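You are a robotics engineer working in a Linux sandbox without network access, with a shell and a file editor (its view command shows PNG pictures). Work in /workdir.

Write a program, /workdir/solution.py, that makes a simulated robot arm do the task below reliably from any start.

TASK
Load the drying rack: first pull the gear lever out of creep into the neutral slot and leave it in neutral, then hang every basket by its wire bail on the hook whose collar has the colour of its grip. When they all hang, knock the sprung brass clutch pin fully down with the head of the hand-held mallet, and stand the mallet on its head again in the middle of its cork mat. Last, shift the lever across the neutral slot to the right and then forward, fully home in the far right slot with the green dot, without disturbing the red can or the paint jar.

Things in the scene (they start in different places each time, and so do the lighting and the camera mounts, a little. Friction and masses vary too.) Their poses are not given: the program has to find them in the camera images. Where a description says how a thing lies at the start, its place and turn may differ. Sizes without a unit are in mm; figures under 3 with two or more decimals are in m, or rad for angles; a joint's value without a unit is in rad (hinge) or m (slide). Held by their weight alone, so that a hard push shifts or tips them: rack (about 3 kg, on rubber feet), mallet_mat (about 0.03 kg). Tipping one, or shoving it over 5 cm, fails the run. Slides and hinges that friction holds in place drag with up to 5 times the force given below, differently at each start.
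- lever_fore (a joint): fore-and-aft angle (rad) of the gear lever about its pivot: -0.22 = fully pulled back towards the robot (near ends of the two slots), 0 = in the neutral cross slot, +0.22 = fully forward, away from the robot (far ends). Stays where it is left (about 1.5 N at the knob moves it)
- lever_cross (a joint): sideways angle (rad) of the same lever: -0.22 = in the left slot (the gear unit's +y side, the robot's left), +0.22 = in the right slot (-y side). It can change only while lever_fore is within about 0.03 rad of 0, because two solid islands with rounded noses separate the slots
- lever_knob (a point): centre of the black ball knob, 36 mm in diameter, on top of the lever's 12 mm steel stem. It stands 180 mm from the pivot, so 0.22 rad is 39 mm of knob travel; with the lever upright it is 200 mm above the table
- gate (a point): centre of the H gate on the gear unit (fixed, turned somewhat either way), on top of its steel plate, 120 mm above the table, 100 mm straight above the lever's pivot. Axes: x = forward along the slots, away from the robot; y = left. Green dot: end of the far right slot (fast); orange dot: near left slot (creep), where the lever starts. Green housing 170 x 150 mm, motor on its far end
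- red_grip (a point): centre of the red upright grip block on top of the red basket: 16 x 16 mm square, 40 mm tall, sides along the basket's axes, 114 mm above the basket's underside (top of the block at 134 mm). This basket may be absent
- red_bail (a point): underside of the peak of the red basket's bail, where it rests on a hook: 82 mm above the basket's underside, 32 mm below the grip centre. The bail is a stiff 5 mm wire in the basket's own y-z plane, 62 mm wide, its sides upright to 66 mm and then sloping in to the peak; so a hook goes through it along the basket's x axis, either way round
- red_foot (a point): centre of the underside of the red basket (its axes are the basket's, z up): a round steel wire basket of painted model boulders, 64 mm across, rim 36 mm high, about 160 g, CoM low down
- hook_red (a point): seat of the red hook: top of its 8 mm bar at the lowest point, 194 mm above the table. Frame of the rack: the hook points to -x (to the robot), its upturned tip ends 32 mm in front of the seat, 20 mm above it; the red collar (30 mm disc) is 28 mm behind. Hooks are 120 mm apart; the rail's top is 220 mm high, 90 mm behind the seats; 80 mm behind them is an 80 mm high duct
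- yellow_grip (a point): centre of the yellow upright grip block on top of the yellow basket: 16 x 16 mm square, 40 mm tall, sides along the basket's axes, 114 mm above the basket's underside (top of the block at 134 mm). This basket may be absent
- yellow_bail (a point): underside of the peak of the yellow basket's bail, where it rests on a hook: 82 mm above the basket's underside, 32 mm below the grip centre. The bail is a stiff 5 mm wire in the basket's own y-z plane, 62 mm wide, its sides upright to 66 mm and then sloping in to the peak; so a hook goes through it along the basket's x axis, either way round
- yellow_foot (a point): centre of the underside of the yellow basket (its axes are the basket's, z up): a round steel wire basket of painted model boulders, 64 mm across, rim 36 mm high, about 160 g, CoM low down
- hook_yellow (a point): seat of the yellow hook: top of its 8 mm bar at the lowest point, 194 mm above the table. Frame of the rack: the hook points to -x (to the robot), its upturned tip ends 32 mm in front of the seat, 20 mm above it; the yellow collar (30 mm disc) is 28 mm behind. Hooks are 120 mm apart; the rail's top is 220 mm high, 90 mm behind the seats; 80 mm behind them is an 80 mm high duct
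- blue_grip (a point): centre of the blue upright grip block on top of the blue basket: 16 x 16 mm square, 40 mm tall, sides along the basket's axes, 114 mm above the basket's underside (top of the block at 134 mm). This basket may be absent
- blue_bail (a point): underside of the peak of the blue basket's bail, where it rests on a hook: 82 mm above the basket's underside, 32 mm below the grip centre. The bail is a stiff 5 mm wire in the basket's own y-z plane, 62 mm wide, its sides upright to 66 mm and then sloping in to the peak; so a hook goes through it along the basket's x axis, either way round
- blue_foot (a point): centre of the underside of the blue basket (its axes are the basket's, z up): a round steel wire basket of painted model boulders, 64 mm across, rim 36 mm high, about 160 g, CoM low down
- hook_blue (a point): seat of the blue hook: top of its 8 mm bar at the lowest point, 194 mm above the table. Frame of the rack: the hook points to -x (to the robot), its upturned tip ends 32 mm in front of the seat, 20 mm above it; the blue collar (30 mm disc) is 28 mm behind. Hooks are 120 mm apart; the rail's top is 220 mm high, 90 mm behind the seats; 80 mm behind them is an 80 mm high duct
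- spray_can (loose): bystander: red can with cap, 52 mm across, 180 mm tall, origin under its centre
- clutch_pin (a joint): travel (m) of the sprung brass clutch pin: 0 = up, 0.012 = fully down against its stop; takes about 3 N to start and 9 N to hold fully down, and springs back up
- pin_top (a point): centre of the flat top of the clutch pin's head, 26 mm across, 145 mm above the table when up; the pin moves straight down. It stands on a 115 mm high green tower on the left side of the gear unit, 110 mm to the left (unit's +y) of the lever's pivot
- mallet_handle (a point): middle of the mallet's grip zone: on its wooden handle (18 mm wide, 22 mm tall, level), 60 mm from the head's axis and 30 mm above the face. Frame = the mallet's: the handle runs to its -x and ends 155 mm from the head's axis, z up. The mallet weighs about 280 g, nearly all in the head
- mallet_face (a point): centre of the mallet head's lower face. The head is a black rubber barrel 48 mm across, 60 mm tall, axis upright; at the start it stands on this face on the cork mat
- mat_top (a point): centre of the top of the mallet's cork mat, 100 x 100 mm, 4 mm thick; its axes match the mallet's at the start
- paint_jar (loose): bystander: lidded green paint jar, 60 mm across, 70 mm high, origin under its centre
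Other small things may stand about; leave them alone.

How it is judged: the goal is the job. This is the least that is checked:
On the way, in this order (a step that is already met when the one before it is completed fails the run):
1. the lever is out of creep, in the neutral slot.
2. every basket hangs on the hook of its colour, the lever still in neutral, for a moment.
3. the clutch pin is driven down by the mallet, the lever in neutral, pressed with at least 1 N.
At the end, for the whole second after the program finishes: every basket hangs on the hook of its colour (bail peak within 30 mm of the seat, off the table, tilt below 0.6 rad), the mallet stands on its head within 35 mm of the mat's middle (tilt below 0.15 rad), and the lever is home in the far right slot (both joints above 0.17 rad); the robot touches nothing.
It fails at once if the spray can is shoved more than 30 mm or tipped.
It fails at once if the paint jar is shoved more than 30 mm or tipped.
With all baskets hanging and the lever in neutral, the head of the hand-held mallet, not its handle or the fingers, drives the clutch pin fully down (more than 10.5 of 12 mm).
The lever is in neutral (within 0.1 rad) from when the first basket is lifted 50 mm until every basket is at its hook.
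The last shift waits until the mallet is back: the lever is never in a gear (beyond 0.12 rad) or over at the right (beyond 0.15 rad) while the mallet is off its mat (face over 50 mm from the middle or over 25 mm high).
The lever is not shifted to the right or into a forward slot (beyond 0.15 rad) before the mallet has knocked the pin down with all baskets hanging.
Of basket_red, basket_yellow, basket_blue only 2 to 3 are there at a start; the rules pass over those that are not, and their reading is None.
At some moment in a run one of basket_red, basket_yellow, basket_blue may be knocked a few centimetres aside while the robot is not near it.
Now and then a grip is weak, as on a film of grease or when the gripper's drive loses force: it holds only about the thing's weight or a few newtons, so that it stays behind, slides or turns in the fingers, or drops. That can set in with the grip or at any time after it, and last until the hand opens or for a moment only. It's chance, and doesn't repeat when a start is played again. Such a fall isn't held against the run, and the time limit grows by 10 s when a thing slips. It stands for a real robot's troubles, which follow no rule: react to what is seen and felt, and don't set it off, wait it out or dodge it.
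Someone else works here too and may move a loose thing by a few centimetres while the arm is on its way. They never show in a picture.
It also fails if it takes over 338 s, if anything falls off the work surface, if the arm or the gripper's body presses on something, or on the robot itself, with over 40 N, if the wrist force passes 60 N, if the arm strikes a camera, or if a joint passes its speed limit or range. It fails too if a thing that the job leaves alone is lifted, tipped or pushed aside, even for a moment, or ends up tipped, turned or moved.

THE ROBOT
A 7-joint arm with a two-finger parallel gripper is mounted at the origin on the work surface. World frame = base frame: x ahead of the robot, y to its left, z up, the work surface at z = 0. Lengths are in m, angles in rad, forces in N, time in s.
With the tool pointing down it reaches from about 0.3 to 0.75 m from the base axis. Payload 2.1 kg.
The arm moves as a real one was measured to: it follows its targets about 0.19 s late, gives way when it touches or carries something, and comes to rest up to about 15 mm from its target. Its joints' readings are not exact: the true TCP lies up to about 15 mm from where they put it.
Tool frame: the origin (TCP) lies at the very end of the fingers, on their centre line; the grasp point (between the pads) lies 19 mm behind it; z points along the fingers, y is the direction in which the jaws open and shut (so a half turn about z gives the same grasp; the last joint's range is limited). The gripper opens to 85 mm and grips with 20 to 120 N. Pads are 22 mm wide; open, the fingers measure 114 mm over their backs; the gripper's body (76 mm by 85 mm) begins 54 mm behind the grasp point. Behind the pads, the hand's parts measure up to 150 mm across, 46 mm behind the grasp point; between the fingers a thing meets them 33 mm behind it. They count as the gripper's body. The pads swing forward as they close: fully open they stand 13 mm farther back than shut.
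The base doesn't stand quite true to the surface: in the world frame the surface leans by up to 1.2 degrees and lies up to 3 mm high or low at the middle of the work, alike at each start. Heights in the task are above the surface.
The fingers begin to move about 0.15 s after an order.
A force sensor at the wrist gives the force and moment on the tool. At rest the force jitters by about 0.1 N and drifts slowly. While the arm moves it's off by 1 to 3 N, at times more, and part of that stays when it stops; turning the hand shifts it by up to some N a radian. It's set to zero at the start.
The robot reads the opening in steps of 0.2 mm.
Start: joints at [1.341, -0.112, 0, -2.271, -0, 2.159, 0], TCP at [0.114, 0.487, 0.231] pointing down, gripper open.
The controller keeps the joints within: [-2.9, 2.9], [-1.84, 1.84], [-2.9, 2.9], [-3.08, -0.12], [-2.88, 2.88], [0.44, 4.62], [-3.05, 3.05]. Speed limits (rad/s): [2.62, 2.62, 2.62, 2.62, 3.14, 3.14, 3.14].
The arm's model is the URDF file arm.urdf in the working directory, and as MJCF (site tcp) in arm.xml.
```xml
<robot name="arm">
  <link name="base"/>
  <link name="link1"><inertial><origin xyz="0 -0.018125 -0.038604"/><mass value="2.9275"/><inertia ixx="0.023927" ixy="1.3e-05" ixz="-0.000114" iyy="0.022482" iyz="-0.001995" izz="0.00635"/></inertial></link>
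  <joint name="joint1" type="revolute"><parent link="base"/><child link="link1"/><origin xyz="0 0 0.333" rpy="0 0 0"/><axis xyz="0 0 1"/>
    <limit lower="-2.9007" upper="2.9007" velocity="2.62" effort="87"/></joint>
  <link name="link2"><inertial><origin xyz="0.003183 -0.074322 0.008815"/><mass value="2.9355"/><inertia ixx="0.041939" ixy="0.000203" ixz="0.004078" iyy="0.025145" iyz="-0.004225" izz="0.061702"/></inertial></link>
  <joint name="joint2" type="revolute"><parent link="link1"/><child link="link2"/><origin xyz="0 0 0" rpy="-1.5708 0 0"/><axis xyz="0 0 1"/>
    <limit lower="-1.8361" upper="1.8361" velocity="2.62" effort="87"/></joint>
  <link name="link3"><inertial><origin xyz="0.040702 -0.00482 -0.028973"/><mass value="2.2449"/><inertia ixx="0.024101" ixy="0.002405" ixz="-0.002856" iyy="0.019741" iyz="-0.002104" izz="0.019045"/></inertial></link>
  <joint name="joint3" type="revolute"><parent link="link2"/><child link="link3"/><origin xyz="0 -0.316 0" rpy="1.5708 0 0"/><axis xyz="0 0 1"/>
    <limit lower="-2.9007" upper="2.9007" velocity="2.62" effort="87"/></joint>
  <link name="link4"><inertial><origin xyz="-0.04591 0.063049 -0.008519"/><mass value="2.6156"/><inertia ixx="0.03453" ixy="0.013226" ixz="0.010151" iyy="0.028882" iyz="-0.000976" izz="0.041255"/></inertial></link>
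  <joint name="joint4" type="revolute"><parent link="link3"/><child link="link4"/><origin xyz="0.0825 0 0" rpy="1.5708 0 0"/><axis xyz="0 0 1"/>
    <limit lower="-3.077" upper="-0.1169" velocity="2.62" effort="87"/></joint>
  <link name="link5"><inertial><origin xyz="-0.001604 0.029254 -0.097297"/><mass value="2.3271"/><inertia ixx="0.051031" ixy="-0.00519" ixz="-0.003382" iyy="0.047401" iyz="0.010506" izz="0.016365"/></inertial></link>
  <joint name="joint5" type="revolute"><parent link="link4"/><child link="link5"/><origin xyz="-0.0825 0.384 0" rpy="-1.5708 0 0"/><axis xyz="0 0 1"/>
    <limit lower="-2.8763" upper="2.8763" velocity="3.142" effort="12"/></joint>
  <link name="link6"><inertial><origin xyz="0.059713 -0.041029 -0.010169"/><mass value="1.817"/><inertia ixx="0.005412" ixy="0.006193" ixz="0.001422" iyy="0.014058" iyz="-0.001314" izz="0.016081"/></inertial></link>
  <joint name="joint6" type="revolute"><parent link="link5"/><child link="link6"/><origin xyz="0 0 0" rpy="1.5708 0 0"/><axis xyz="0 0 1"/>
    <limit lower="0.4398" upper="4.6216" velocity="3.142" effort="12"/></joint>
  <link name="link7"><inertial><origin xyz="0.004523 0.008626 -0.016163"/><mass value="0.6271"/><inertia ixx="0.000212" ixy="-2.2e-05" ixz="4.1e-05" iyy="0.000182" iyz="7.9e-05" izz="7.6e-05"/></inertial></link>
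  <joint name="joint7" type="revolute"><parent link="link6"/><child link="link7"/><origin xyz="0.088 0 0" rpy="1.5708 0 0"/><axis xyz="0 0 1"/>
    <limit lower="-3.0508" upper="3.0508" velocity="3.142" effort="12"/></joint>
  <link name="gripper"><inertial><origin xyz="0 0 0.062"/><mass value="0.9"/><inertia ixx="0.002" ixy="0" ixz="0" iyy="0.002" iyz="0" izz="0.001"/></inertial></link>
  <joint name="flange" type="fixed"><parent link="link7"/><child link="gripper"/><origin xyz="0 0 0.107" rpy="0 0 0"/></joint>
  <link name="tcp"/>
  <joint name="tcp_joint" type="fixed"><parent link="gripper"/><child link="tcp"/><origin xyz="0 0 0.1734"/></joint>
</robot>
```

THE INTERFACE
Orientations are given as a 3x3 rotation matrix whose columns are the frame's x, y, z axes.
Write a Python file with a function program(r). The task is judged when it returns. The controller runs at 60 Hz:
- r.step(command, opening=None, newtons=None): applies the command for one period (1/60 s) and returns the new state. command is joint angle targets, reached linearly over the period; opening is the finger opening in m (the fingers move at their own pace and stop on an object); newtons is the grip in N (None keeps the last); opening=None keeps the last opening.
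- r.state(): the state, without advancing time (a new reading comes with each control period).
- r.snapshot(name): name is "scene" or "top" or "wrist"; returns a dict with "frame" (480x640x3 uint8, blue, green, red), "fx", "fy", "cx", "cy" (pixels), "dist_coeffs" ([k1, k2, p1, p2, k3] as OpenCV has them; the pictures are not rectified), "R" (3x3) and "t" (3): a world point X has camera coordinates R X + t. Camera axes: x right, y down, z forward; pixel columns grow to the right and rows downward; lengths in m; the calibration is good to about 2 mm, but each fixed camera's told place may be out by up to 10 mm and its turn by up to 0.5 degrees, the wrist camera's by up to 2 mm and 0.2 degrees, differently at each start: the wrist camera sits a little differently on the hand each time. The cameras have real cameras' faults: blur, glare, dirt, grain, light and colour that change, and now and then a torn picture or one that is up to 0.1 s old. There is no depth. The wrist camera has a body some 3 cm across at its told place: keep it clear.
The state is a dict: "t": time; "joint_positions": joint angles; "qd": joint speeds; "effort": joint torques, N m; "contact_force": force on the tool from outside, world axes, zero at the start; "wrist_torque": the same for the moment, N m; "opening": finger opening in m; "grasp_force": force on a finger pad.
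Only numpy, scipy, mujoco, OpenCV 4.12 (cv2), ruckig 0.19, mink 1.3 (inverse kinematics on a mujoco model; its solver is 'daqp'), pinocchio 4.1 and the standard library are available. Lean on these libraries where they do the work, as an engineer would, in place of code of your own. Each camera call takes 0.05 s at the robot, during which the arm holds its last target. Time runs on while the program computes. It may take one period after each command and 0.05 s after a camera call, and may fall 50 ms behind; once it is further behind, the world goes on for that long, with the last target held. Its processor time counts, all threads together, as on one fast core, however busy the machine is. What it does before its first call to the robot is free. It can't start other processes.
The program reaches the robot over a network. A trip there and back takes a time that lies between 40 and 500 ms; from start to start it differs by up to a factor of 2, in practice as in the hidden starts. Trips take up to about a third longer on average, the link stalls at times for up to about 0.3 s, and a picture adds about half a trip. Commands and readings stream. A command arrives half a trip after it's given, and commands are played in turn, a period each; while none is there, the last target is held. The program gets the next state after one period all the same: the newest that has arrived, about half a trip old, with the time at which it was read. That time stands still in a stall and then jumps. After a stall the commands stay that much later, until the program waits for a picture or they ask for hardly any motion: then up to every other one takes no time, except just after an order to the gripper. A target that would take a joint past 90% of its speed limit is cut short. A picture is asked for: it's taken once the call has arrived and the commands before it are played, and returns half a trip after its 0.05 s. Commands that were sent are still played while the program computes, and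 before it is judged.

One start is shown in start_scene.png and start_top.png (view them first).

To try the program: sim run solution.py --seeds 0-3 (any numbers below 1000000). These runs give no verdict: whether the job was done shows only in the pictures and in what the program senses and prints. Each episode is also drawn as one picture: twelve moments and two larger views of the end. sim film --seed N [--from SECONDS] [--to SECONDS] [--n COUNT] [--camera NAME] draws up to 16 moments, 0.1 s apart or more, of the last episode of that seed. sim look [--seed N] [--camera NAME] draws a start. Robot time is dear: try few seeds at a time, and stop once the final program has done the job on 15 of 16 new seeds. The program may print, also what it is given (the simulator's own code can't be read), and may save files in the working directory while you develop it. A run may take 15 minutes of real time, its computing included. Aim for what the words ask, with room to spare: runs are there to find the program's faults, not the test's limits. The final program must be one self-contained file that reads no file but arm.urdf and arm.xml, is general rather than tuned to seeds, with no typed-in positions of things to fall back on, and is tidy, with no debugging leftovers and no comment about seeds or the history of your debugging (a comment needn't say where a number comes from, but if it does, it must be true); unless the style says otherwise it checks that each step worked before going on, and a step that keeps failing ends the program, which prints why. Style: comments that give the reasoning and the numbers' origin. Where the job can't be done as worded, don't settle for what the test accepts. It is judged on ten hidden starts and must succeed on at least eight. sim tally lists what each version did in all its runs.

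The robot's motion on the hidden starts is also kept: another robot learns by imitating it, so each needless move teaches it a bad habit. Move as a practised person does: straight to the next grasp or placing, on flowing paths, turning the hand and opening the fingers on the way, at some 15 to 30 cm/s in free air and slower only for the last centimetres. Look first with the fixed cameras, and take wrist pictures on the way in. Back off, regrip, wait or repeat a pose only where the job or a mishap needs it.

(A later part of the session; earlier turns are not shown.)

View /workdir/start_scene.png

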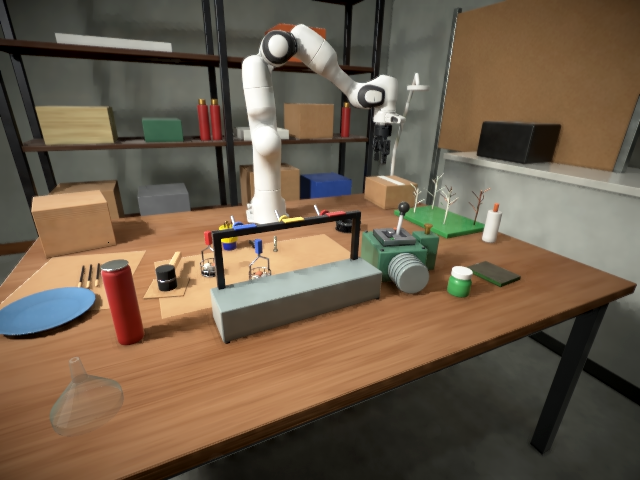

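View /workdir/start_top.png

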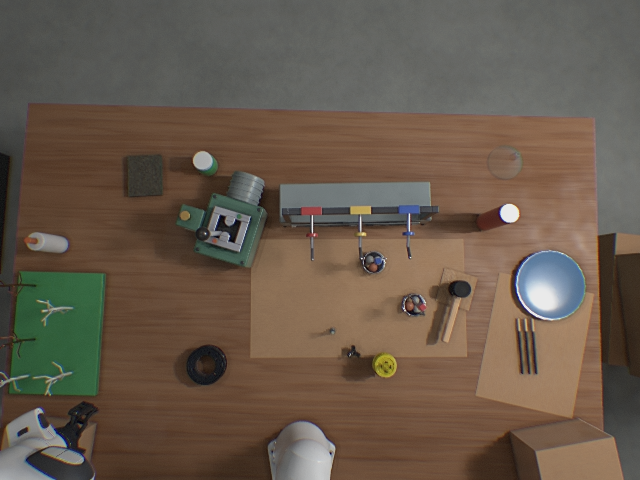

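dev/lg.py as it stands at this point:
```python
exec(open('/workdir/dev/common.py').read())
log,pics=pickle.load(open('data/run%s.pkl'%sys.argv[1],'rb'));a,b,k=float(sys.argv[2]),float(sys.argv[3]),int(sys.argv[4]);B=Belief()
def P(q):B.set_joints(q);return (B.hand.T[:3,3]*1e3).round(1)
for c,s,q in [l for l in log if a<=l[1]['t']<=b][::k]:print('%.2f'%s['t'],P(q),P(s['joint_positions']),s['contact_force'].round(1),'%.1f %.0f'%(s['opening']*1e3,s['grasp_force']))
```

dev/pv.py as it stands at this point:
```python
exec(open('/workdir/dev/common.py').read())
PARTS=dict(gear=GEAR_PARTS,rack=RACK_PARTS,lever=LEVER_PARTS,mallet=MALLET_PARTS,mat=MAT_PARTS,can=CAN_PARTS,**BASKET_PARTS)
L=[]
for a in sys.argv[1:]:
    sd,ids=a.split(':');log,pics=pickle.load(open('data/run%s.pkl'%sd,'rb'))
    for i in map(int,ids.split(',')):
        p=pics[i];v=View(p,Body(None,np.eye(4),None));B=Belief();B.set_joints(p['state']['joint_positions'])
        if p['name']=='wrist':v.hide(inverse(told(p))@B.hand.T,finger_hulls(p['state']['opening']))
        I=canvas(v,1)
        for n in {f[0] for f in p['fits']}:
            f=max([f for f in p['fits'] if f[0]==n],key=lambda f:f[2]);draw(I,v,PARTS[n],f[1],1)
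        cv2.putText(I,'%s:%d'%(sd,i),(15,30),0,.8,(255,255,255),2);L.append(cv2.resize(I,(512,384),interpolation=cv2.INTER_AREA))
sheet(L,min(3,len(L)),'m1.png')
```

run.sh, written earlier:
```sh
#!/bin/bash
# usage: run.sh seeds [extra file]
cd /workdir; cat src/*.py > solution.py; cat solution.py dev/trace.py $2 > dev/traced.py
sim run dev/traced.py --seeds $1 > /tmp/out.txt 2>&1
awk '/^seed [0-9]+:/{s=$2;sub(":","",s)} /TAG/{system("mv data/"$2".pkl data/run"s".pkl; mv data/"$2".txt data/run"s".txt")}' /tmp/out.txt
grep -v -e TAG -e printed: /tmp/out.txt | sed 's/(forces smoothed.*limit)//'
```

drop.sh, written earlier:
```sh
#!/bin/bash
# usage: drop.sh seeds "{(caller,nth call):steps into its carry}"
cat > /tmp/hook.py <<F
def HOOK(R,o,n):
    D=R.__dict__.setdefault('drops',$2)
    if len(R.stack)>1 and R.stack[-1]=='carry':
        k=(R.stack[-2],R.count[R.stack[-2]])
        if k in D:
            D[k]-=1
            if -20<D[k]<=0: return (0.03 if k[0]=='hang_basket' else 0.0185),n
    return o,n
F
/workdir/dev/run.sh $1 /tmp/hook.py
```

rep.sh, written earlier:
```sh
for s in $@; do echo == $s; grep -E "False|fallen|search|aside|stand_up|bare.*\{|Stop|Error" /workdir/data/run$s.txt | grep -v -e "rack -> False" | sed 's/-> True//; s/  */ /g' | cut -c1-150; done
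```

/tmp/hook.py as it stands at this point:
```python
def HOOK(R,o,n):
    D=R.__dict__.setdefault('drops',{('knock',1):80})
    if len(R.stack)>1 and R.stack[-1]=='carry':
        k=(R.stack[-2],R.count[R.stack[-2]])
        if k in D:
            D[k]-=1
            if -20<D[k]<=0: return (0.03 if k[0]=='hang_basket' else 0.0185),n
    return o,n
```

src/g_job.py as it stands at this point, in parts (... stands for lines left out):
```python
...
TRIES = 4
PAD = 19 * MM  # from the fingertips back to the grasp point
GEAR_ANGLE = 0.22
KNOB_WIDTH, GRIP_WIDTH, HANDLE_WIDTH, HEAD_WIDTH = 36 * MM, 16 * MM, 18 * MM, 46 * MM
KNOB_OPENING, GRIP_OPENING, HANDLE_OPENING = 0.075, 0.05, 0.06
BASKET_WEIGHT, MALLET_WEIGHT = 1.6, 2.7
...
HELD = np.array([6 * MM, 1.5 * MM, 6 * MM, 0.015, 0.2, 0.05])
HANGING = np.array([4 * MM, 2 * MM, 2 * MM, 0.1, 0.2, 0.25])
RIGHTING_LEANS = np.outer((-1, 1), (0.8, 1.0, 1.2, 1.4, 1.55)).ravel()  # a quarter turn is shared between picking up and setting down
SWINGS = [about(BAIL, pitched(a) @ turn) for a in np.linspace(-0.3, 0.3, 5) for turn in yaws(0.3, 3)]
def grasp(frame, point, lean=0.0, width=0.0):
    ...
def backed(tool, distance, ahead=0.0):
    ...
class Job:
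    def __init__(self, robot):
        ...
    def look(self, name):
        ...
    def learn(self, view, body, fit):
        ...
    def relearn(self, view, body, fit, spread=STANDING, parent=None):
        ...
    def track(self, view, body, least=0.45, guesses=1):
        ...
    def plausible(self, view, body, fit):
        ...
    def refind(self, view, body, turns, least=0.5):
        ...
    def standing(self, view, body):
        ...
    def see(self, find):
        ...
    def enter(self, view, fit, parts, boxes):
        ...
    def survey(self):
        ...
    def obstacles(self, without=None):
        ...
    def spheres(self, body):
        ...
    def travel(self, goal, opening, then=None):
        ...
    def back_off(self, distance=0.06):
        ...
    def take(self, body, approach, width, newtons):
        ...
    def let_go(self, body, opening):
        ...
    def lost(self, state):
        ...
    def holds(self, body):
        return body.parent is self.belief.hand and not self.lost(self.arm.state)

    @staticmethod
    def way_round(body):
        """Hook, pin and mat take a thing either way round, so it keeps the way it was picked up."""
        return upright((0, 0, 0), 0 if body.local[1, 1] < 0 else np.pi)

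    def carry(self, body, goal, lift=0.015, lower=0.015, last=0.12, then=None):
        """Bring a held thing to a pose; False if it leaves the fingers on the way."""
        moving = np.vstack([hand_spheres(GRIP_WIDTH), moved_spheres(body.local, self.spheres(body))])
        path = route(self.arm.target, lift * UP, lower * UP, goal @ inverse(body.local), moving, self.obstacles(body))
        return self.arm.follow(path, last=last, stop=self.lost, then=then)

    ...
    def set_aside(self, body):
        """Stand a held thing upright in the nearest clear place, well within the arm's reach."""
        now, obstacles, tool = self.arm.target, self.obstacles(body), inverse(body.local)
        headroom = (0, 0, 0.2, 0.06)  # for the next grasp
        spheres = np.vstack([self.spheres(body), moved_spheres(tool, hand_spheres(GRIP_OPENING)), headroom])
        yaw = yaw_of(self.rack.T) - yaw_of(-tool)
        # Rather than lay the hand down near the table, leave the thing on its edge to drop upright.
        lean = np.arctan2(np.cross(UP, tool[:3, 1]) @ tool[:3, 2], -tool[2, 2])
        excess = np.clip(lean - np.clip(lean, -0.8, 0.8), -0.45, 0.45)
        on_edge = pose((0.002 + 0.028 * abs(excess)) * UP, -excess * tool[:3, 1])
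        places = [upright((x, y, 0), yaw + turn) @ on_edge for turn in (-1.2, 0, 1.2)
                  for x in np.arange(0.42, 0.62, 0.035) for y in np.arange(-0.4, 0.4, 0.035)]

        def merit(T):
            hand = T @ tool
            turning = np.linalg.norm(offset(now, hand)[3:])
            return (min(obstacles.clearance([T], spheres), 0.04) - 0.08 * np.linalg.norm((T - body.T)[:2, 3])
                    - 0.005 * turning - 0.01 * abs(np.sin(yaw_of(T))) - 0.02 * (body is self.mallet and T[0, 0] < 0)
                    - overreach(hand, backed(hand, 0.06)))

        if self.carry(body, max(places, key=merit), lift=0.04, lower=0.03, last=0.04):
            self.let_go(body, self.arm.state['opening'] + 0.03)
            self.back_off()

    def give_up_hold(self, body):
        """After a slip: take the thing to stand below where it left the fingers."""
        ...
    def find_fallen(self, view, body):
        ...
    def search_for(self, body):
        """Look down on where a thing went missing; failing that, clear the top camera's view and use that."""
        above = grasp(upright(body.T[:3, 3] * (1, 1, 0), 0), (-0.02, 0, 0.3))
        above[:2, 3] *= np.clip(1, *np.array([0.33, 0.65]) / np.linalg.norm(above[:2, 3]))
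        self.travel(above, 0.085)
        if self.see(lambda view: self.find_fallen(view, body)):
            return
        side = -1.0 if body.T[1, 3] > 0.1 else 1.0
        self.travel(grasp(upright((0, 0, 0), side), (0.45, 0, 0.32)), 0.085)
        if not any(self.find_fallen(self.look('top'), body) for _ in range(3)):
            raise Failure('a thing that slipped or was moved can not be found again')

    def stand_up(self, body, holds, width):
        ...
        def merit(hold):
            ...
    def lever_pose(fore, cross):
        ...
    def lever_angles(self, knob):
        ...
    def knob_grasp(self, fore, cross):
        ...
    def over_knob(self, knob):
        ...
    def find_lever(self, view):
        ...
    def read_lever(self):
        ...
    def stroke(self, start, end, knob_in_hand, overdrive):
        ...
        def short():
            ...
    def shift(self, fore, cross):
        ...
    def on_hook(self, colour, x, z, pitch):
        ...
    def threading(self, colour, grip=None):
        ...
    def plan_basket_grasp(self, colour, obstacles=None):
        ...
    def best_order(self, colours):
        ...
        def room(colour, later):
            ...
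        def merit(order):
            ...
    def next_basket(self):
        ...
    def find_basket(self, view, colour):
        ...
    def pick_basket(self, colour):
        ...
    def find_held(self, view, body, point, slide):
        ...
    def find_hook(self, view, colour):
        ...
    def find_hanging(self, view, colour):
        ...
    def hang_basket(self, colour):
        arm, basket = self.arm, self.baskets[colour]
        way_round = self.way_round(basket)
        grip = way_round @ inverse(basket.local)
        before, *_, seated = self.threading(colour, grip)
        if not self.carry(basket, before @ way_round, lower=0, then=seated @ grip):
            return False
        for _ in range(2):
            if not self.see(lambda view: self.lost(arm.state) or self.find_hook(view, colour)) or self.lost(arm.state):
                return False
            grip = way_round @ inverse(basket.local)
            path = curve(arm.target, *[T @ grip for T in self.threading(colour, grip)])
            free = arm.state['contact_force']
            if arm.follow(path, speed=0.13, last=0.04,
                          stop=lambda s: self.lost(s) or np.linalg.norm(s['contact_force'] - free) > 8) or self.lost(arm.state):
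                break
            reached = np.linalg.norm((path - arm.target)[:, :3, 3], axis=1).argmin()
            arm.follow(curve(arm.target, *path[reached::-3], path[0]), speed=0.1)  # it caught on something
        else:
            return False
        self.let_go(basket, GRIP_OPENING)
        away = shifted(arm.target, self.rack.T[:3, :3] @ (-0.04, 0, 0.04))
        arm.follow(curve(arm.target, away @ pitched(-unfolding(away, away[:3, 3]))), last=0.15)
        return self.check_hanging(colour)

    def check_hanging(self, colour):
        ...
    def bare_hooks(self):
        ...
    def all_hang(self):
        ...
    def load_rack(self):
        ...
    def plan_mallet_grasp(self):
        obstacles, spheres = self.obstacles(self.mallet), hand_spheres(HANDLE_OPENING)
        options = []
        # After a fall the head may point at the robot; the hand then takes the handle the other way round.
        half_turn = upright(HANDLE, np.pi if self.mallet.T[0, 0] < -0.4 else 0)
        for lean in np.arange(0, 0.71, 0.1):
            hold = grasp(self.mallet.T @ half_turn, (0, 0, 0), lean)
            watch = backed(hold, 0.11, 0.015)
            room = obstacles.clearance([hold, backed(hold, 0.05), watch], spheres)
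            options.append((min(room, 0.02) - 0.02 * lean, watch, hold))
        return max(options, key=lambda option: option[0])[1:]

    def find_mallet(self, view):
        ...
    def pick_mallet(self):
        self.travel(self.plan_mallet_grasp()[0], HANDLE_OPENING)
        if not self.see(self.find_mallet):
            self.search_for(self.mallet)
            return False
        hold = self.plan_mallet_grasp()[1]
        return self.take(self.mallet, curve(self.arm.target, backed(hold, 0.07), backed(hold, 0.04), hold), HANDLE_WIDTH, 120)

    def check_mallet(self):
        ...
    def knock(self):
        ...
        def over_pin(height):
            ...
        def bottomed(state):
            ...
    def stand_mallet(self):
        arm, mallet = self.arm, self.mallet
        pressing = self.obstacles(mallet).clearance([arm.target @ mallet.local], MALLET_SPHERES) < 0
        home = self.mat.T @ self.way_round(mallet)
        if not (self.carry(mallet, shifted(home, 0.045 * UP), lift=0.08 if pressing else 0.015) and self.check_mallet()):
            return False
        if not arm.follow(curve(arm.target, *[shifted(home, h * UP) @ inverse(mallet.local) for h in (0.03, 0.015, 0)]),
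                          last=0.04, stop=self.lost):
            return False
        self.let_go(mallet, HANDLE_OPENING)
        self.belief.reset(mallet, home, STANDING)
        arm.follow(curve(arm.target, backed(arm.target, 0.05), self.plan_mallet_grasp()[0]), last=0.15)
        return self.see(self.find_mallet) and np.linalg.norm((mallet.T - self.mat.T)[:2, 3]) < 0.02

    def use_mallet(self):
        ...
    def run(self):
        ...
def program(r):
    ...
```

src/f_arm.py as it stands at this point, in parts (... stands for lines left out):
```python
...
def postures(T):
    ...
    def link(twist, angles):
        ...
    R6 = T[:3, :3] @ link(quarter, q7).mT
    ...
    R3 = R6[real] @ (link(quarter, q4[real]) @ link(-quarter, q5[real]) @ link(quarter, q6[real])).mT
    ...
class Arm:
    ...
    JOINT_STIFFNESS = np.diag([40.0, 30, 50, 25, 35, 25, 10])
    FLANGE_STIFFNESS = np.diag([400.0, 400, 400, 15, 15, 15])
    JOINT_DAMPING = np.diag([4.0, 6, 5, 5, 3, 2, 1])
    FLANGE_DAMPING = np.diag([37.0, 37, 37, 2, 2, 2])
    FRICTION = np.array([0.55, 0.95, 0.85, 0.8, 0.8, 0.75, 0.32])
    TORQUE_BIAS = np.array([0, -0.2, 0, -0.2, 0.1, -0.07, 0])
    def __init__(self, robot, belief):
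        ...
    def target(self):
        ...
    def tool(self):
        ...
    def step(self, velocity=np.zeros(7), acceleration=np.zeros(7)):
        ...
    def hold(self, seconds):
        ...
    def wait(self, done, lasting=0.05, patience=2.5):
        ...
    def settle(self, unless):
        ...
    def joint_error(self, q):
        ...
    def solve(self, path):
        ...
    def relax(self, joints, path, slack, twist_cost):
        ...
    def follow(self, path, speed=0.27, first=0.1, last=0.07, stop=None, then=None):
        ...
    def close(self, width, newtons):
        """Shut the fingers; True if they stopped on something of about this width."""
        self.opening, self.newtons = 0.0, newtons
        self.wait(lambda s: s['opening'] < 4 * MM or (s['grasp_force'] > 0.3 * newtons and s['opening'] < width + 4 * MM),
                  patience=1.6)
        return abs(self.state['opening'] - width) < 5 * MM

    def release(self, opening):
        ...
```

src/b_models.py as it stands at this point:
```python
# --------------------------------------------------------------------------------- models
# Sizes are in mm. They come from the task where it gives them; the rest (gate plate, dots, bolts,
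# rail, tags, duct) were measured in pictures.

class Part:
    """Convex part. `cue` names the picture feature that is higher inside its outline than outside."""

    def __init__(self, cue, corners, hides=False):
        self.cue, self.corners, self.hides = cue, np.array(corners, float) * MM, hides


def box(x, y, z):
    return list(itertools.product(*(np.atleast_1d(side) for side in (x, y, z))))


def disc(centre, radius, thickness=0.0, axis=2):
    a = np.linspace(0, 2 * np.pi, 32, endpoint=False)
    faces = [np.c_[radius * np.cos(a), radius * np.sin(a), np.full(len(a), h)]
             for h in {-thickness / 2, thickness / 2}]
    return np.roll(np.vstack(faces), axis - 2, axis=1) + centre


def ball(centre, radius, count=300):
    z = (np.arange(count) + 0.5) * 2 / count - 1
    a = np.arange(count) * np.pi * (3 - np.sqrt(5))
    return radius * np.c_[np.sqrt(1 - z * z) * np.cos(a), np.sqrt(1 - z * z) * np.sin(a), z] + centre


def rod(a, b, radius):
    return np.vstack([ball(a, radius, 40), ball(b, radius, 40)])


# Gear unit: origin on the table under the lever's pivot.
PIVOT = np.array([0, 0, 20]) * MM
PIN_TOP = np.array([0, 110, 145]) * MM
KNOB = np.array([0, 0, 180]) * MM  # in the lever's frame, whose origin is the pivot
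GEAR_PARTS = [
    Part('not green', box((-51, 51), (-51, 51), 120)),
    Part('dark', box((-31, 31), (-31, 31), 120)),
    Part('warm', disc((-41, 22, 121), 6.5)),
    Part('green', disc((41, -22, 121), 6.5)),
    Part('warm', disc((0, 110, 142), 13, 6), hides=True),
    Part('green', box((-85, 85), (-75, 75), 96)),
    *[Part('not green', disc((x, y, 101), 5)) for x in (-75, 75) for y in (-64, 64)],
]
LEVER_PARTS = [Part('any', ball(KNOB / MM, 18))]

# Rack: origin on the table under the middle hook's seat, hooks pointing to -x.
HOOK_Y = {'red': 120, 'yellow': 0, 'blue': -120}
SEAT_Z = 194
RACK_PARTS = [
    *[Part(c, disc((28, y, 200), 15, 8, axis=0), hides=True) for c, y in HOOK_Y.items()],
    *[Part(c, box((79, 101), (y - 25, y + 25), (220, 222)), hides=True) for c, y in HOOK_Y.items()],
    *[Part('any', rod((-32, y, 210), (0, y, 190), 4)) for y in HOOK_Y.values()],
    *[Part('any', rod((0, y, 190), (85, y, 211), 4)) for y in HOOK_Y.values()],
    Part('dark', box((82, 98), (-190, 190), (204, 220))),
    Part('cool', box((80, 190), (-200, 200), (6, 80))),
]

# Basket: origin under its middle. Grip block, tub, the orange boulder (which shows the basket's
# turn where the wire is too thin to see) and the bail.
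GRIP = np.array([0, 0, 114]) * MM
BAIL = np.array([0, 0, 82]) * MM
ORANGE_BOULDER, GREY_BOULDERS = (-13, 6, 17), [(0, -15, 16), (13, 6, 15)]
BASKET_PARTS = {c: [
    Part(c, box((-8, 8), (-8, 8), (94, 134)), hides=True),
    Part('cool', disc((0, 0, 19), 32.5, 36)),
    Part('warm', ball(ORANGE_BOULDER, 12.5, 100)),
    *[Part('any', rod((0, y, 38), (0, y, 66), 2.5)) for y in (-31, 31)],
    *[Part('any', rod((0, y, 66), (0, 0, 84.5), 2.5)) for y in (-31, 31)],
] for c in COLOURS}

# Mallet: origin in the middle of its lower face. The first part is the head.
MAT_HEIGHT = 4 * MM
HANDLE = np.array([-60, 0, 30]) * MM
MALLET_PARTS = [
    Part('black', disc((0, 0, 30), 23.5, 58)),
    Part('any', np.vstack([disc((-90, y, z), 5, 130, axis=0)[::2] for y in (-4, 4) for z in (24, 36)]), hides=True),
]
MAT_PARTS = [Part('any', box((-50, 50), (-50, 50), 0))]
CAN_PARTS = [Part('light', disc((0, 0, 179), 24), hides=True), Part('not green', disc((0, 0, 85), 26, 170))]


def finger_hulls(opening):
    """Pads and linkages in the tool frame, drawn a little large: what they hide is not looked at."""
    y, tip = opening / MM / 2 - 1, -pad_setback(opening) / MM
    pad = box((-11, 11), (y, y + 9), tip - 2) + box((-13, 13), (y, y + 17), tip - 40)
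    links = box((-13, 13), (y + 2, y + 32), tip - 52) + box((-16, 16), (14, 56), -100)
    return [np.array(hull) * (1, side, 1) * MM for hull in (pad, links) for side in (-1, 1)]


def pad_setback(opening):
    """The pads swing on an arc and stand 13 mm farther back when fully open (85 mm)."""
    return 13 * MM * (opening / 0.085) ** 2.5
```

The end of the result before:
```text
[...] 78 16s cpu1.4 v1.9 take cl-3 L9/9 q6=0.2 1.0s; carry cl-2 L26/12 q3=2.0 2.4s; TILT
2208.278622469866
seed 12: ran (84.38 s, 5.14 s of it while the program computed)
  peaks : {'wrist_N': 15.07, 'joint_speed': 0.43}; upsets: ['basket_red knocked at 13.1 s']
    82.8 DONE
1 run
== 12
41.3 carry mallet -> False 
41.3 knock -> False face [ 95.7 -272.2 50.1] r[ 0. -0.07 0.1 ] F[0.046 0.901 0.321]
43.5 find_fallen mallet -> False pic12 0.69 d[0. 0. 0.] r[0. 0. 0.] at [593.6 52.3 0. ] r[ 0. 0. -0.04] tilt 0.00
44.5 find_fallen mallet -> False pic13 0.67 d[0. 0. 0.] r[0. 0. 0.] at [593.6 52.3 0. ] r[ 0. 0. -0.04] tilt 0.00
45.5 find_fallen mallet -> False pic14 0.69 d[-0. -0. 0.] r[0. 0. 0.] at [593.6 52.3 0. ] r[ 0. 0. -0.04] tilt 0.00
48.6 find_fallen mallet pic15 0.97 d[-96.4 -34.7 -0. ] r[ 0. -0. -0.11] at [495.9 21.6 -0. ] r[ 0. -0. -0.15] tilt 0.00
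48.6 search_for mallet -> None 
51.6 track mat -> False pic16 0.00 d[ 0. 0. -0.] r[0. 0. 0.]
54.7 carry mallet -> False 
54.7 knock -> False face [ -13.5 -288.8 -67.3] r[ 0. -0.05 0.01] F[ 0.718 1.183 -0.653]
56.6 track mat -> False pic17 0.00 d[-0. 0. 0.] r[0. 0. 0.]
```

```bash
cd /workdir; export OMP_NUM_THREADS=1; sed -i 's/(-0.02, 0, 0.3))/(-0.06, 0, 0.3))/' src/g_job.py; python dev/lg.py 12 53.5 54.8 8
cat > /tmp/hook2.py <<'E'
def HOOK(R,o,n):
    if R.stack[-2:]==['knock','carry'] and R.count['knock']==1:
        R.k=getattr(R,'k',0)+1
        if 90<R.k<135: return 0.0,20
    return o,n
def _run(J): J.survey();J.load_rack=lambda:None;J.travel(J.over_knob(apply(J.lever.T,KNOB)),.075);J.read_lever();J.use_mallet()
Job.run=_run
E
dev/run.sh 12 /tmp/hook2.py | grep -v drawn; tail -n +8 data/run12.txt | cut -c1-110; dev/drop.sh 2 "{('knock',1):80}" | grep -v drawn; bash dev/rep.sh 2
```

```text
53.53 [443.3  30.3  14.3] [444.7  31.3  14.3] [-1.1  0.2  2.2] 18.1 6
53.72 [443.3  30.3  14.4] [444.9  31.4  14.5] [-0.2  1.9  1.9] 16.1 117
53.81 [442.9  32.   18.2] [445.   31.5  14.5] [ 1.1  1.5 -0.8] 17.6 27
54.00 [440.8  42.5  32.5] [444.9  31.5  14.4] [0.4 1.8 0.5] 17.9 7
54.14 [436.1  65.1  52.6] [445.4  31.5  14.7] [ 0.2  1.  -1.1] 17.9 7
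54.26 [429.9  93.4  73.7] [446.9  32.6  19.8] [ 1.  -1.  -1.9] 17.9 7
54.40 [423.2 122.9  93.8] [444.7  42.8  36.5] [ 0.6 -2.1 -0.8] 17.9 7
54.49 [416.6 152.9 113.1] [442.  58.  51.] [ 0.5  0.4 -0.2] 11.2 0
54.66 [411.7 176.9 127.3] [435.6  96.2  78.2] [ 0.6  0.7 -0.4] 0.0 0
54.77 [410.7 181.7 130.1] [430.4 119.4  93.9] [0.4 1.3 0.2] 0.0 0
seed 12: ran (96.87 s, 3.32 s of it while the program computed)
  peaks : {'wrist_N': 5.68, 'joint_speed': 0.33}; upsets: ['basket_red knocked at 13.1 s']
    95.2 Stopped: the clutch pin does not go down
1 run
8.3 track mat -> True pic3 0.82 d[4.9 6.8 0.2] r[ 0.   -0.    0.04]
10.3 take mallet -> True open 15.9
10.3 pick_mallet -> True 
13.7 carry mallet -> True 
14.3 bare_hooks -> set() 
14.3 knock -> False face [-0.4 -1.1 49.8] r[-0.  0.  0.] F[ 0.746  1.286 -2.572]
17.6 carry mallet -> True 
18.3 find_held mallet -> True pic5 0.81 d[-0.   1.8  0. ] r[0. 0. 0.]
21.4 refind mallet -> True pic6 0.85 d[-1.3 -1.9  0.7] r[-0. -0.  0.]
21.4 track mat -> True pic6 0.82 d[1.2 0.4 0.1] r[-0. -0.  0.]
21.4 stand_mallet -> True [-2.2 -2.2  0.1] r[-0.  0. -0.]
21.9 travel -> None 
22.8 refind mallet -> True pic7 0.85 d[-0.2  0.1  0.2] r[ 0. -0. -0.]
22.8 track mat -> True pic7 0.83 d[0.4 0.4 0. ] r[ 0. -0.  0.]
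24.7 take mallet -> True open 15.9
24.7 pick_mallet -> True 
28.1 carry mallet -> True 
28.6 bare_hooks -> set() 
28.6 knock -> False face [-0.5 -1.1 49.9] r[-0.  0.  0.] F[ 0.645  1.804 -2.647]
32.0 carry mallet -> True 
32.9 find_held mallet -> True pic9 0.81 d[-0.   1.3 -0. ] r[0. 0. 0.]
36.1 refind mallet -> True pic10 0.83 d[-1.1 -1.8  0.3] r[-0. -0.  0.]
36.1 track mat -> True pic10 0.75 d[ 0.5  0.3 -0. ] r[ 0. -0.  0.]
36.1 stand_mallet -> True [-1.6 -2.   0.1] r[-0.  0. -0.]
36.6 travel -> None 
37.5 refind mallet -> True pic11 0.85 d[-0.4 -0.2  0.3] r[-0. -0. -0.]
37.5 track mat -> True pic11 0.80 d[0.3 0.1 0. ] r[ 0. -0.  0.]
39.6 take mallet -> True open 15.9
39.6 pick_mallet -> True 
43.1 carry mallet -> True 
43.7 bare_hooks -> set() 
43.7 knock -> False face [-0.5 -1.1 49.8] r[-0.  0.  0.] F[ 0.693  1.557 -2.304]
47.0 carry mallet -> True 
47.7 find_held mallet -> True pic13 0.82 d[-0.   1.5 -0. ] r[0. 0. 0.]
51.0 refind mallet -> True pic14 0.84 d[1.4 0.8 0.2] r[-0.  0.  0.]
51.0 track mat -> True pic14 0.75 d[0.2 0.1 0. ] r[-0. -0.  0.]
51.0 stand_mallet -> True [1.2 0.8 0.1] r[-0.  0.  0.]
51.5 travel -> None 
52.3 refind mallet -> True pic15 0.84 d[-0.2 -0.1  0.2] r[-0. -0. -0.]
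52.3 track mat -> True pic15 0.76 d[0.2 0.1 0. ] r[-0. -0.  0.]
54.3 take mallet -> True open 15.9
54.3 pick_mallet -> True 
57.6 carry mallet -> True 
58.3 bare_hooks -> set() 
58.3 knock -> False face [-0.4 -1.1 49.8] r[-0.  0.  0.] F[ 0.393  1.736 -2.705]
61.7 carry mallet -> True 
62.4 find_held mallet -> True pic17 0.76 d[-0.  1. -0.] r[0. 0. 0.]
65.6 refind mallet -> True pic18 0.83 d[1.6 1.2 0.2] r[-0.   -0.    0.01]
65.6 track mat -> True pic18 0.74 d[0.2 0.  0. ] r[-0. -0.  0.]
65.6 stand_mallet -> True [1.5 1.2 0.1] r[-0.    0.    0.01]
66.2 travel -> None 
66.9 refind mallet -> True pic19 0.83 d[-0.2 -0.1  0.2] r[ 0. -0.  0.]
67.0 track mat -> True pic19 0.76 d[ 0.2 -0.  -0. ] r[-0. -0.  0.]
68.9 take mallet -> True open 17.0
68.9 pick_mallet -> True 
72.3 carry mallet -> True 
73.0 bare_hooks -> set() 
73.0 knock -> False face [-0.5 -1.2 49.9] r[-0.  0.  0.] F[ 0.387  1.774 -2.454]
76.2 carry mallet -> True 
77.2 find_held mallet -> True pic21 0.80 d[-0.   1.5 -0. ] r[0. 0. 0.]
80.5 refind mallet -> True pic22 0.84 d[ 0.1 -0.6  0.1] r[-0.    0.   -0.01]
80.5 track mat -> True pic22 0.75 d[ 0.2 -0.   0. ] r[ 0. -0.  0.]
80.5 stand_mallet -> True [-0.  -0.6  0.1] r[-0.    0.   -0.01]
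81.0 travel -> None 
81.8 refind mallet -> True pic23 0.85 d[-0.1  0.1  0.1] r[-0.  0.  0.]
81.8 track mat -> True pic23 0.78 d[ 0.2  0.  -0. ] r[-0. -0.  0.]
83.8 take mallet -> True open 15.9
83.8 pick_mallet -> True 
87.2 carry mallet -> True 
87.8 bare_hooks -> set() 
87.8 knock -> False face [-0.5 -1.1 49.8] r[-0.  0.  0.] F[ 0.621  1.385 -2.676]
91.1 carry mallet -> True 
91.9 find_held mallet -> True pic25 0.80 d[-0.   1.4 -0. ] r[0. 0. 0.]
95.2 refind mallet -> True pic26 0.84 d[ 0.6 -0.7  0.1] r[-0.   -0.   -0.01]
95.2 track mat -> True pic26 0.73 d[ 0.1 -0.   0. ] r[ 0. -0.  0.]
95.2 stand_mallet -> True [ 0.5 -0.7  0.1] r[-0.    0.   -0.01]
95.2 Stopped: the clutch pin does not go down
95.2 cal [  4.766   1.423  -2.565   4.698   8.1   -15.721  15.53    0.179] [500.    0.   -0.5] r[ 0.01  0.   -
seed 2: ran (92.87 s, 4.53 s of it while the program computed)
  peaks : {'wrist_N': 16.75, 'joint_speed': 0.45}; upsets: ['basket_red was moved 19 mm at 32.3 s', 'basket_blue knocked at 46.0 s']
    91.3 DONE
1 run
== 2
49.8 carry mallet -> False 
49.8 knock -> False face [ 76.7 -445.4 25. ] r[-0.01 -0.11 -0.02] F[-1.647 -0.694 0.333]
52.1 find_fallen mallet pic13 0.91 d[-5.4 -8.4 23.8] r[-1.57 -0.12 -0.1 ] at [440.2 -48.7 24. ] r[-1.58 -0.04 -0.17] tilt 1.58
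52.1 search_for mallet -> None 
60.0 set_aside mallet -> None 
60.0 stand_up mallet -> None 
63.2 track mat -> False pic15 0.00 d[-0. 0. -0.] r[0. 0. 0.]
```

```bash
cd /workdir; export OMP_NUM_THREADS=1; python - <<'E'
exec(open('dev/ed.py').read())
edit('src/g_job.py',("def carry(self, body, goal, lift=0.015,","def carry(self, body, goal, lift=0.035,"),("lift=0.08 if pressing else 0.015","lift=0.08 if pressing else 0.02"),
("        if not self.carry(basket, before @ way_round, lower=0, then=seated @ grip):","""        under_hook = tilt_of(grip) < np.pi - 0.45  # only there does the hand lean so far
        if not self.carry(basket, before @ way_round, lift=0.015 if under_hook else 0.035, lower=0, then=seated @ grip):"""),("key=merit), lift=0.04, lower","key=merit), lower"))
edit('src/f_arm.py',("patience=1.6","patience=2.0"))
edit('/tmp/hook2.py',("90<R.k<135: return 0.0,20","90<R.k<118: return 0.0179,20"),("J.load_rack=lambda:None;","J.load_rack=lambda:None;J.all_hang=lambda:True;"))
E
dev/run.sh 12 /tmp/hook2.py | grep -v drawn; tail -n +10 data/run12.txt | head -12| cut -c1-110; python dev/lg.py 12 11.9 12.9 8
```

```text
seed 12: stopped at 12.79 s: the arm or the gripper's body pressed on something with over 40 N (gripper body on mallet_c1) (12.79 s, 1.21 s of it while the program computed)
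  peaks : {'wrist_N': 4.05, 'joint_speed': 0.33}
1 run
10.3 pick_mallet -> True 
13.7 carry mallet -> True 
14.3 bare_hooks -> set() 
14.3 knock -> False face [-0.4 -1.1 49.8] r[-0.  0.  0.] F[ 0.746  1.286 -2.572]
17.6 carry mallet -> True 
18.3 find_held mallet -> True pic5 0.81 d[-0.   1.8  0. ] r[0. 0. 0.]
21.4 refind mallet -> True pic6 0.85 d[-1.3 -1.9  0.7] r[-0. -0.  0.]
21.4 track mat -> True pic6 0.82 d[1.2 0.4 0.1] r[-0. -0.  0.]
21.4 stand_mallet -> True [-2.2 -2.2  0.1] r[-0.  0. -0.]
21.9 travel -> None 
22.8 refind mallet -> True pic7 0.85 d[-0.2  0.1  0.2] r[ 0. -0. -0.]
22.8 track mat -> True pic7 0.83 d[0.4 0.4 0. ] r[ 0. -0.  0.]
11.90 [534.2   4.2 159.9] [ 545.3 -118.6  115.4] [ 1.4  2.  -2.9] 15.9 119
12.05 [532.1  38.2 172.3] [543.6 -78.4 129.5] [ 0.3  1.2 -2.8] 15.9 119
12.18 [530.2  72.  185.3] [541.1 -44.3 141.4] [ 0.   1.3 -3. ] 15.9 119
12.29 [528.6 105.7 198.5] [538.8 -17.  151. ] [ 1.   1.9 -2.6] 15.9 119
12.43 [526.9 139.7 211.2] [536.2  16.6 163. ] [ 0.4  1.5 -3.2] 15.9 119
12.58 [525.  174.  222.6] [532.8  56.5 177.6] [-0.   3.2 -2.4] 15.9 119
12.72 [522.5 208.9 232.1] [531.1  90.1 191. ] [-0.1  2.3 -3.6] 15.9 119
12.84 [519.2 244.4 238.4] [529.8 121.7 203.5] [-0.1  1.3 -1.7] 15.9 119
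```

```bash
cd /workdir; export OMP_NUM_THREADS=1; sed -i 's/HANDLE_WIDTH, 120)/HANDLE_WIDTH, 30)/' src/g_job.py; sed 's/90<R.k<118/False/' /tmp/hook2.py > /tmp/hook3.py; echo "TRIES=-1
_s=Job.survey
def _sv(J):
    global TRIES
    TRIES=4;_s(J);TRIES=-1
Job.survey=_sv" | tee -a /tmp/hook2.py >> /tmp/hook3.py; dev/run.sh 12 /tmp/hook3.py | grep -v drawn; tail -n +9 data/run12.txt | head -12| cut -c1-110; python dev/lg.py 12 15.6 17.2 8; python dev/pv.py 12:5,6; rm data/run12.*; dev/run.sh 12 /tmp/hook2.py | grep -v drawn; tail -n +9 data/run12.txt | head -12| cut -c1-110
```

```text
seed 12: ran (25.3 s, 1.53 s of it while the program computed)
  peaks : {'wrist_N': 15.66, 'joint_speed': 0.33}; upsets: ['basket_red knocked at 13.1 s']
    23.7 DONE
1 run
10.4 take mallet -> True open 17.4
10.4 pick_mallet -> True 
13.8 carry mallet -> True 
14.5 find_held mallet -> True pic4 0.90 d[-0.   1.7 -0. ] r[0. 0. 0.]
15.8 knock -> True face [  0.7  -1.6 -10.9] r[-0. -0. -0.] F[-5.38  -2.507 12.492]
19.8 carry mallet -> True 
20.6 find_held mallet -> True pic5 0.81 d[ 0. -0.  0.] r[0. 0. 0.]
23.7 refind mallet -> True pic6 0.85 d[1.  0.4 0.6] r[ 0. -0.  0.]
23.7 track mat -> True pic6 0.83 d[ 0.2 -0.1 -0.1] r[ 0. -0.  0.]
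23.7 stand_mallet -> True [1.  0.6 0.1] r[0. 0. 0.]
23.7 DONE
23.7 cal [  2.416   3.598   1.297   0.578   7.895 -11.261  16.215   0.123] [500.    0.    0.2] r[ 0.01  0.   -
15.60 [494.7 393.4 125.4] [495.4 391.2 166.1] [ 0.8  1.8 -2.7] 17.4 34
15.76 [494.7 393.4 125.1] [495.3 391.4 151.9] [-2.8  0.1  5. ] 17.4 36
15.94 [494.7 393.4 125.1] [494.9 391.8 150.1] [-5.2 -2.  11.3] 17.4 37
16.07 [494.7 393.2 128. ] [494.8 391.9 149.8] [-6.1 -1.7 13.2] 17.4 37
16.22 [494.7 391.7 144.2] [494.8 391.9 149.7] [-6.1 -2.  13.9] 17.4 37
16.34 [494.8 386.5 172.1] [494.8 391.9 149.9] [-5.3 -1.5 12.7] 17.4 37
16.46 [495.2 376.  206. ] [494.9 391.6 150.7] [-1.8  1.   5. ] 17.4 36
16.62 [495.8 361.8 239.1] [494.7 391.3 160.6] [ 0.1  2.9 -0.4] 17.4 35
16.74 [496.6 344.5 270.7] [494.5 387.2 176.3] [ 0.8  1.9 -4.1] 17.4 34
16.87 [497.6 324.  300.3] [496.3 378.  200.4] [ 0.8  2.1 -2.3] 17.4 34
16.99 [498.9 300.1 327.1] [498.9 365.8 230.4] [ 0.5  1.8 -3.3] 17.4 34
17.12 [500.6 271.9 349. ] [500.7 350.6 262.3] [ 0.6  2.  -2.6] 17.4 34
seed 12: stopped at 12.66 s: the arm or the gripper's body pressed on something with over 40 N (gripper body on mallet_c1) (12.66 s, 1.07 s of it while the program computed)
  peaks : {'wrist_N': 4.06, 'joint_speed': 0.33}
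1 run
tail: cannot open 'data/run12.txt' for reading: No such file or directory
```

```bash
cd /workdir; f=$(sim film --seed 12 --from 11.96 --to 12.66 --n 8 --camera wrist | awk '{print $2}'); python -c "
import cv2;I=cv2.imread('$f');cv2.imwrite('m1.png',cv2.resize(I,None,fx=1100/I.shape[1],fy=1100/I.shape[1],interpolation=cv2.INTER_AREA))"
```

View /workdir/m1.png

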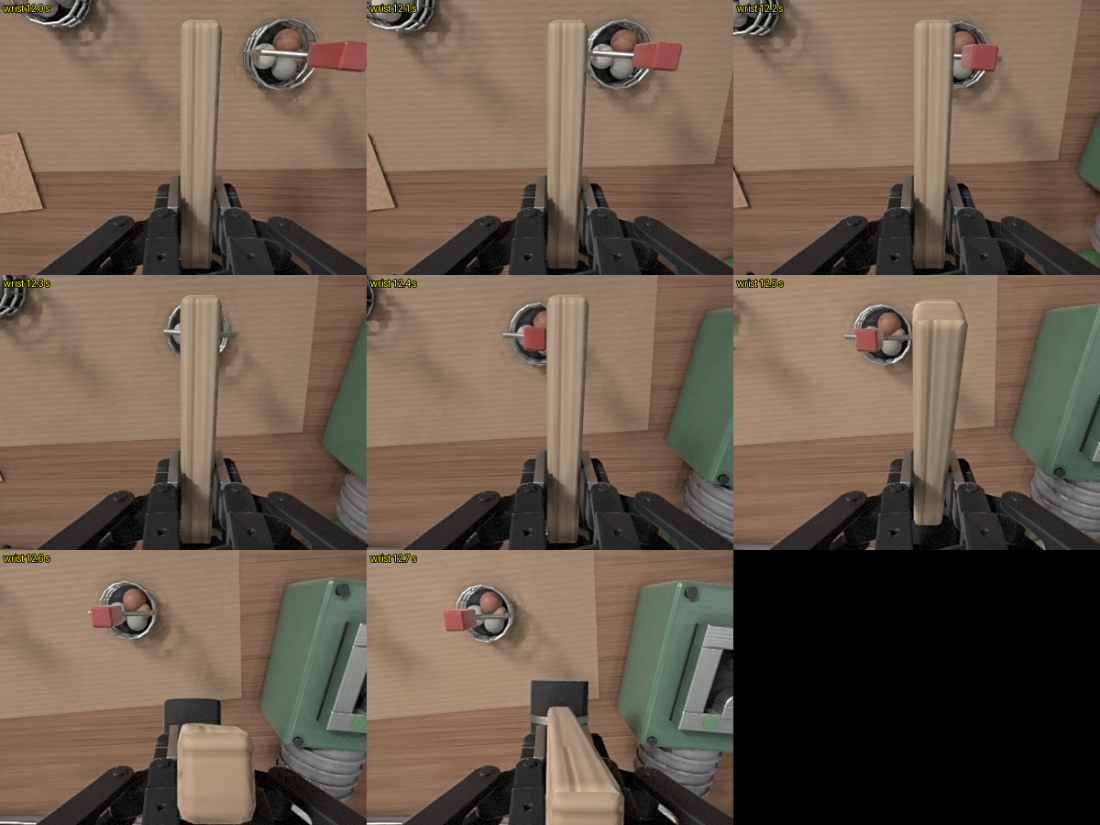

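```bash
cd /workdir; export OMP_NUM_THREADS=1; python - <<'E'
exec(open('dev/ed.py').read())
edit('src/g_job.py',("HANDLE_WIDTH, 30)","HANDLE_WIDTH, 70)"),("        for lean in np.arange(0, 0.71, 0.1):","""        # In a weak grip the head swings down and the handle's end whips up. With the hand leaning over
        # it, the handle meets the gripper before it has gathered speed.
        for lean in np.arange(0.35, 0.76, 0.1):"""),("watch = backed(hold, 0.11, 0.015)","watch = backed(hold, 0.1, 0.01) @ pitched(-0.2)"))
edit('src/b_models.py',("np.array([-60, 0, 30]) * MM","np.array([-52, 0, 30]) * MM  # where it is held: a little towards the head in the grip zone"))
E
python dev/t3.py | cut -c1-200; rm -f data/run12.*; dev/run.sh 12 /tmp/hook2.py | grep -v drawn; tail -n +7 data/run12.txt | head -12| cut -c1-150
```

```text
0 47s cpu3.5 v2.7 carry cl16 L18/16 q7=2.1 2.4s
15 42s cpu2.9 v1.8 carry cl9 L20/17 q3=2.3 2.5s
21 48s cpu3.2 v2.2 take cl15 L13/8 q6=1.9 2.1s
29 47s cpu3.3 v1.8 carry cl20 L16/15 q7=2.2 2.4s
40 50s cpu3.2 v2.1 carry cl3 L27/15 q3=2.0 2.5s
41 41s cpu2.7 v1.8 carry cl13 L17/16 q3=2.3 2.6s; IK hang_basket [0.003 0.009] [0.003 0.009]
61 48s cpu3.5 v2.3 travel cl19 L18/17 q3=2.1 2.2s
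77 47s cpu3.2 v1.8 carry cl5 L34/26 q6=1.7 2.4s
5646.482367468161
seed 12: stopped at 12.82 s: the arm or the gripper's body pressed on something with over 40 N (gripper body on mallet_c1) (12.82 s, 1.2 s of it while the program computed)
  peaks : {'wrist_N': 4.06, 'joint_speed': 0.36}
1 run
tail: cannot open 'data/run12.txt' for reading: No such file or directory
```

```bash
cd /workdir; f=$(sim film --seed 12 --from 12.32 --to 12.82 --n 6 --camera wrist | awk '{print $2}'); python -c "
import cv2;I=cv2.imread('$f');cv2.imwrite('m1.png',cv2.resize(I,None,fx=900/I.shape[1],fy=900/I.shape[1],interpolation=cv2.INTER_AREA))"
```

View /workdir/m1.png

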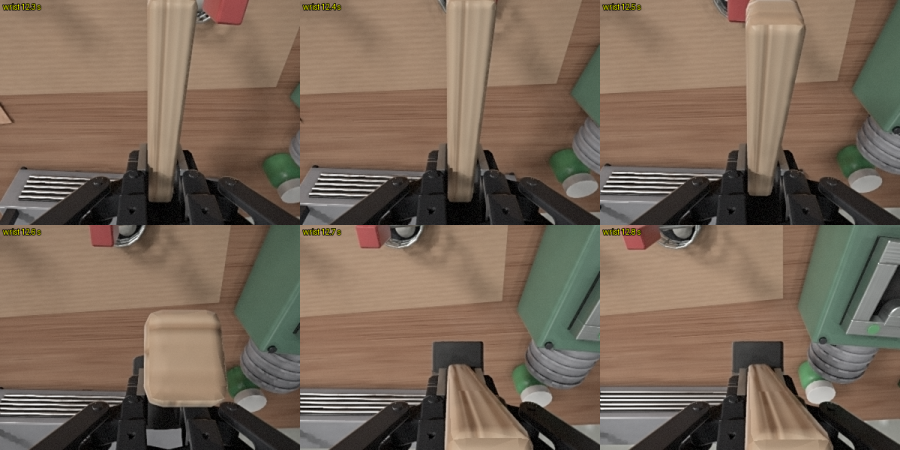

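```bash
cd /workdir; export OMP_NUM_THREADS=1; sed -i 's/HANDLE_WIDTH, 70)/HANDLE_WIDTH, 30)/' src/g_job.py; rm -f data/run12.*; dev/run.sh 12 /tmp/hook2.py | grep -v drawn; tail -n +7 data/run12.txt | head -14| cut -c1-150
```

```text
seed 12: ran (29.27 s, 1.55 s of it while the program computed)
  peaks : {'wrist_N': 14.36, 'joint_speed': 0.46}; upsets: ['basket_red knocked at 13.1 s']
    27.7 DONE
1 run
8.3 refind mallet -> True pic3 0.83 d[ 3.5 -1.7  1.2] r[-0. -0. -0.]
8.3 track mat -> True pic3 0.80 d[4.  6.8 0.4] r[ 0.   -0.    0.04]
10.3 take mallet -> True open 17.6
10.3 pick_mallet -> True 
13.7 carry mallet -> True 
14.6 find_held mallet -> True pic4 0.88 d[-3.3  1.8 -2.3] r[-0.    0.9  -0.01]
18.0 knock -> True face [ 3.9 -3.5 -9.7] r[ 0.   -0.04 -0.01] F[-4.638 -1.776 11.533]
23.0 carry mallet -> True 
23.6 find_held mallet -> True pic5 0.89 d[-0.   0.2 -0. ] r[0. 0. 0.]
27.7 refind mallet -> True pic6 0.84 d[-3.9 -2.2  1.6] r[-0.   -0.    0.03]
27.7 track mat -> True pic6 0.75 d[-2.2 -0.2 -0.8] r[0. 0. 0.]
27.7 stand_mallet -> True [-1.8 -0.9  0.2] r[-0.    0.    0.03]
27.7 DONE
27.7 cal [-1.017  0.732  0.821 -3.367 11.295 -7.442 10.189  0.103] [500.   -0.    0.9] r[ 0.  0. -0.] [ 0.003  0.004 -0.   ]
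```

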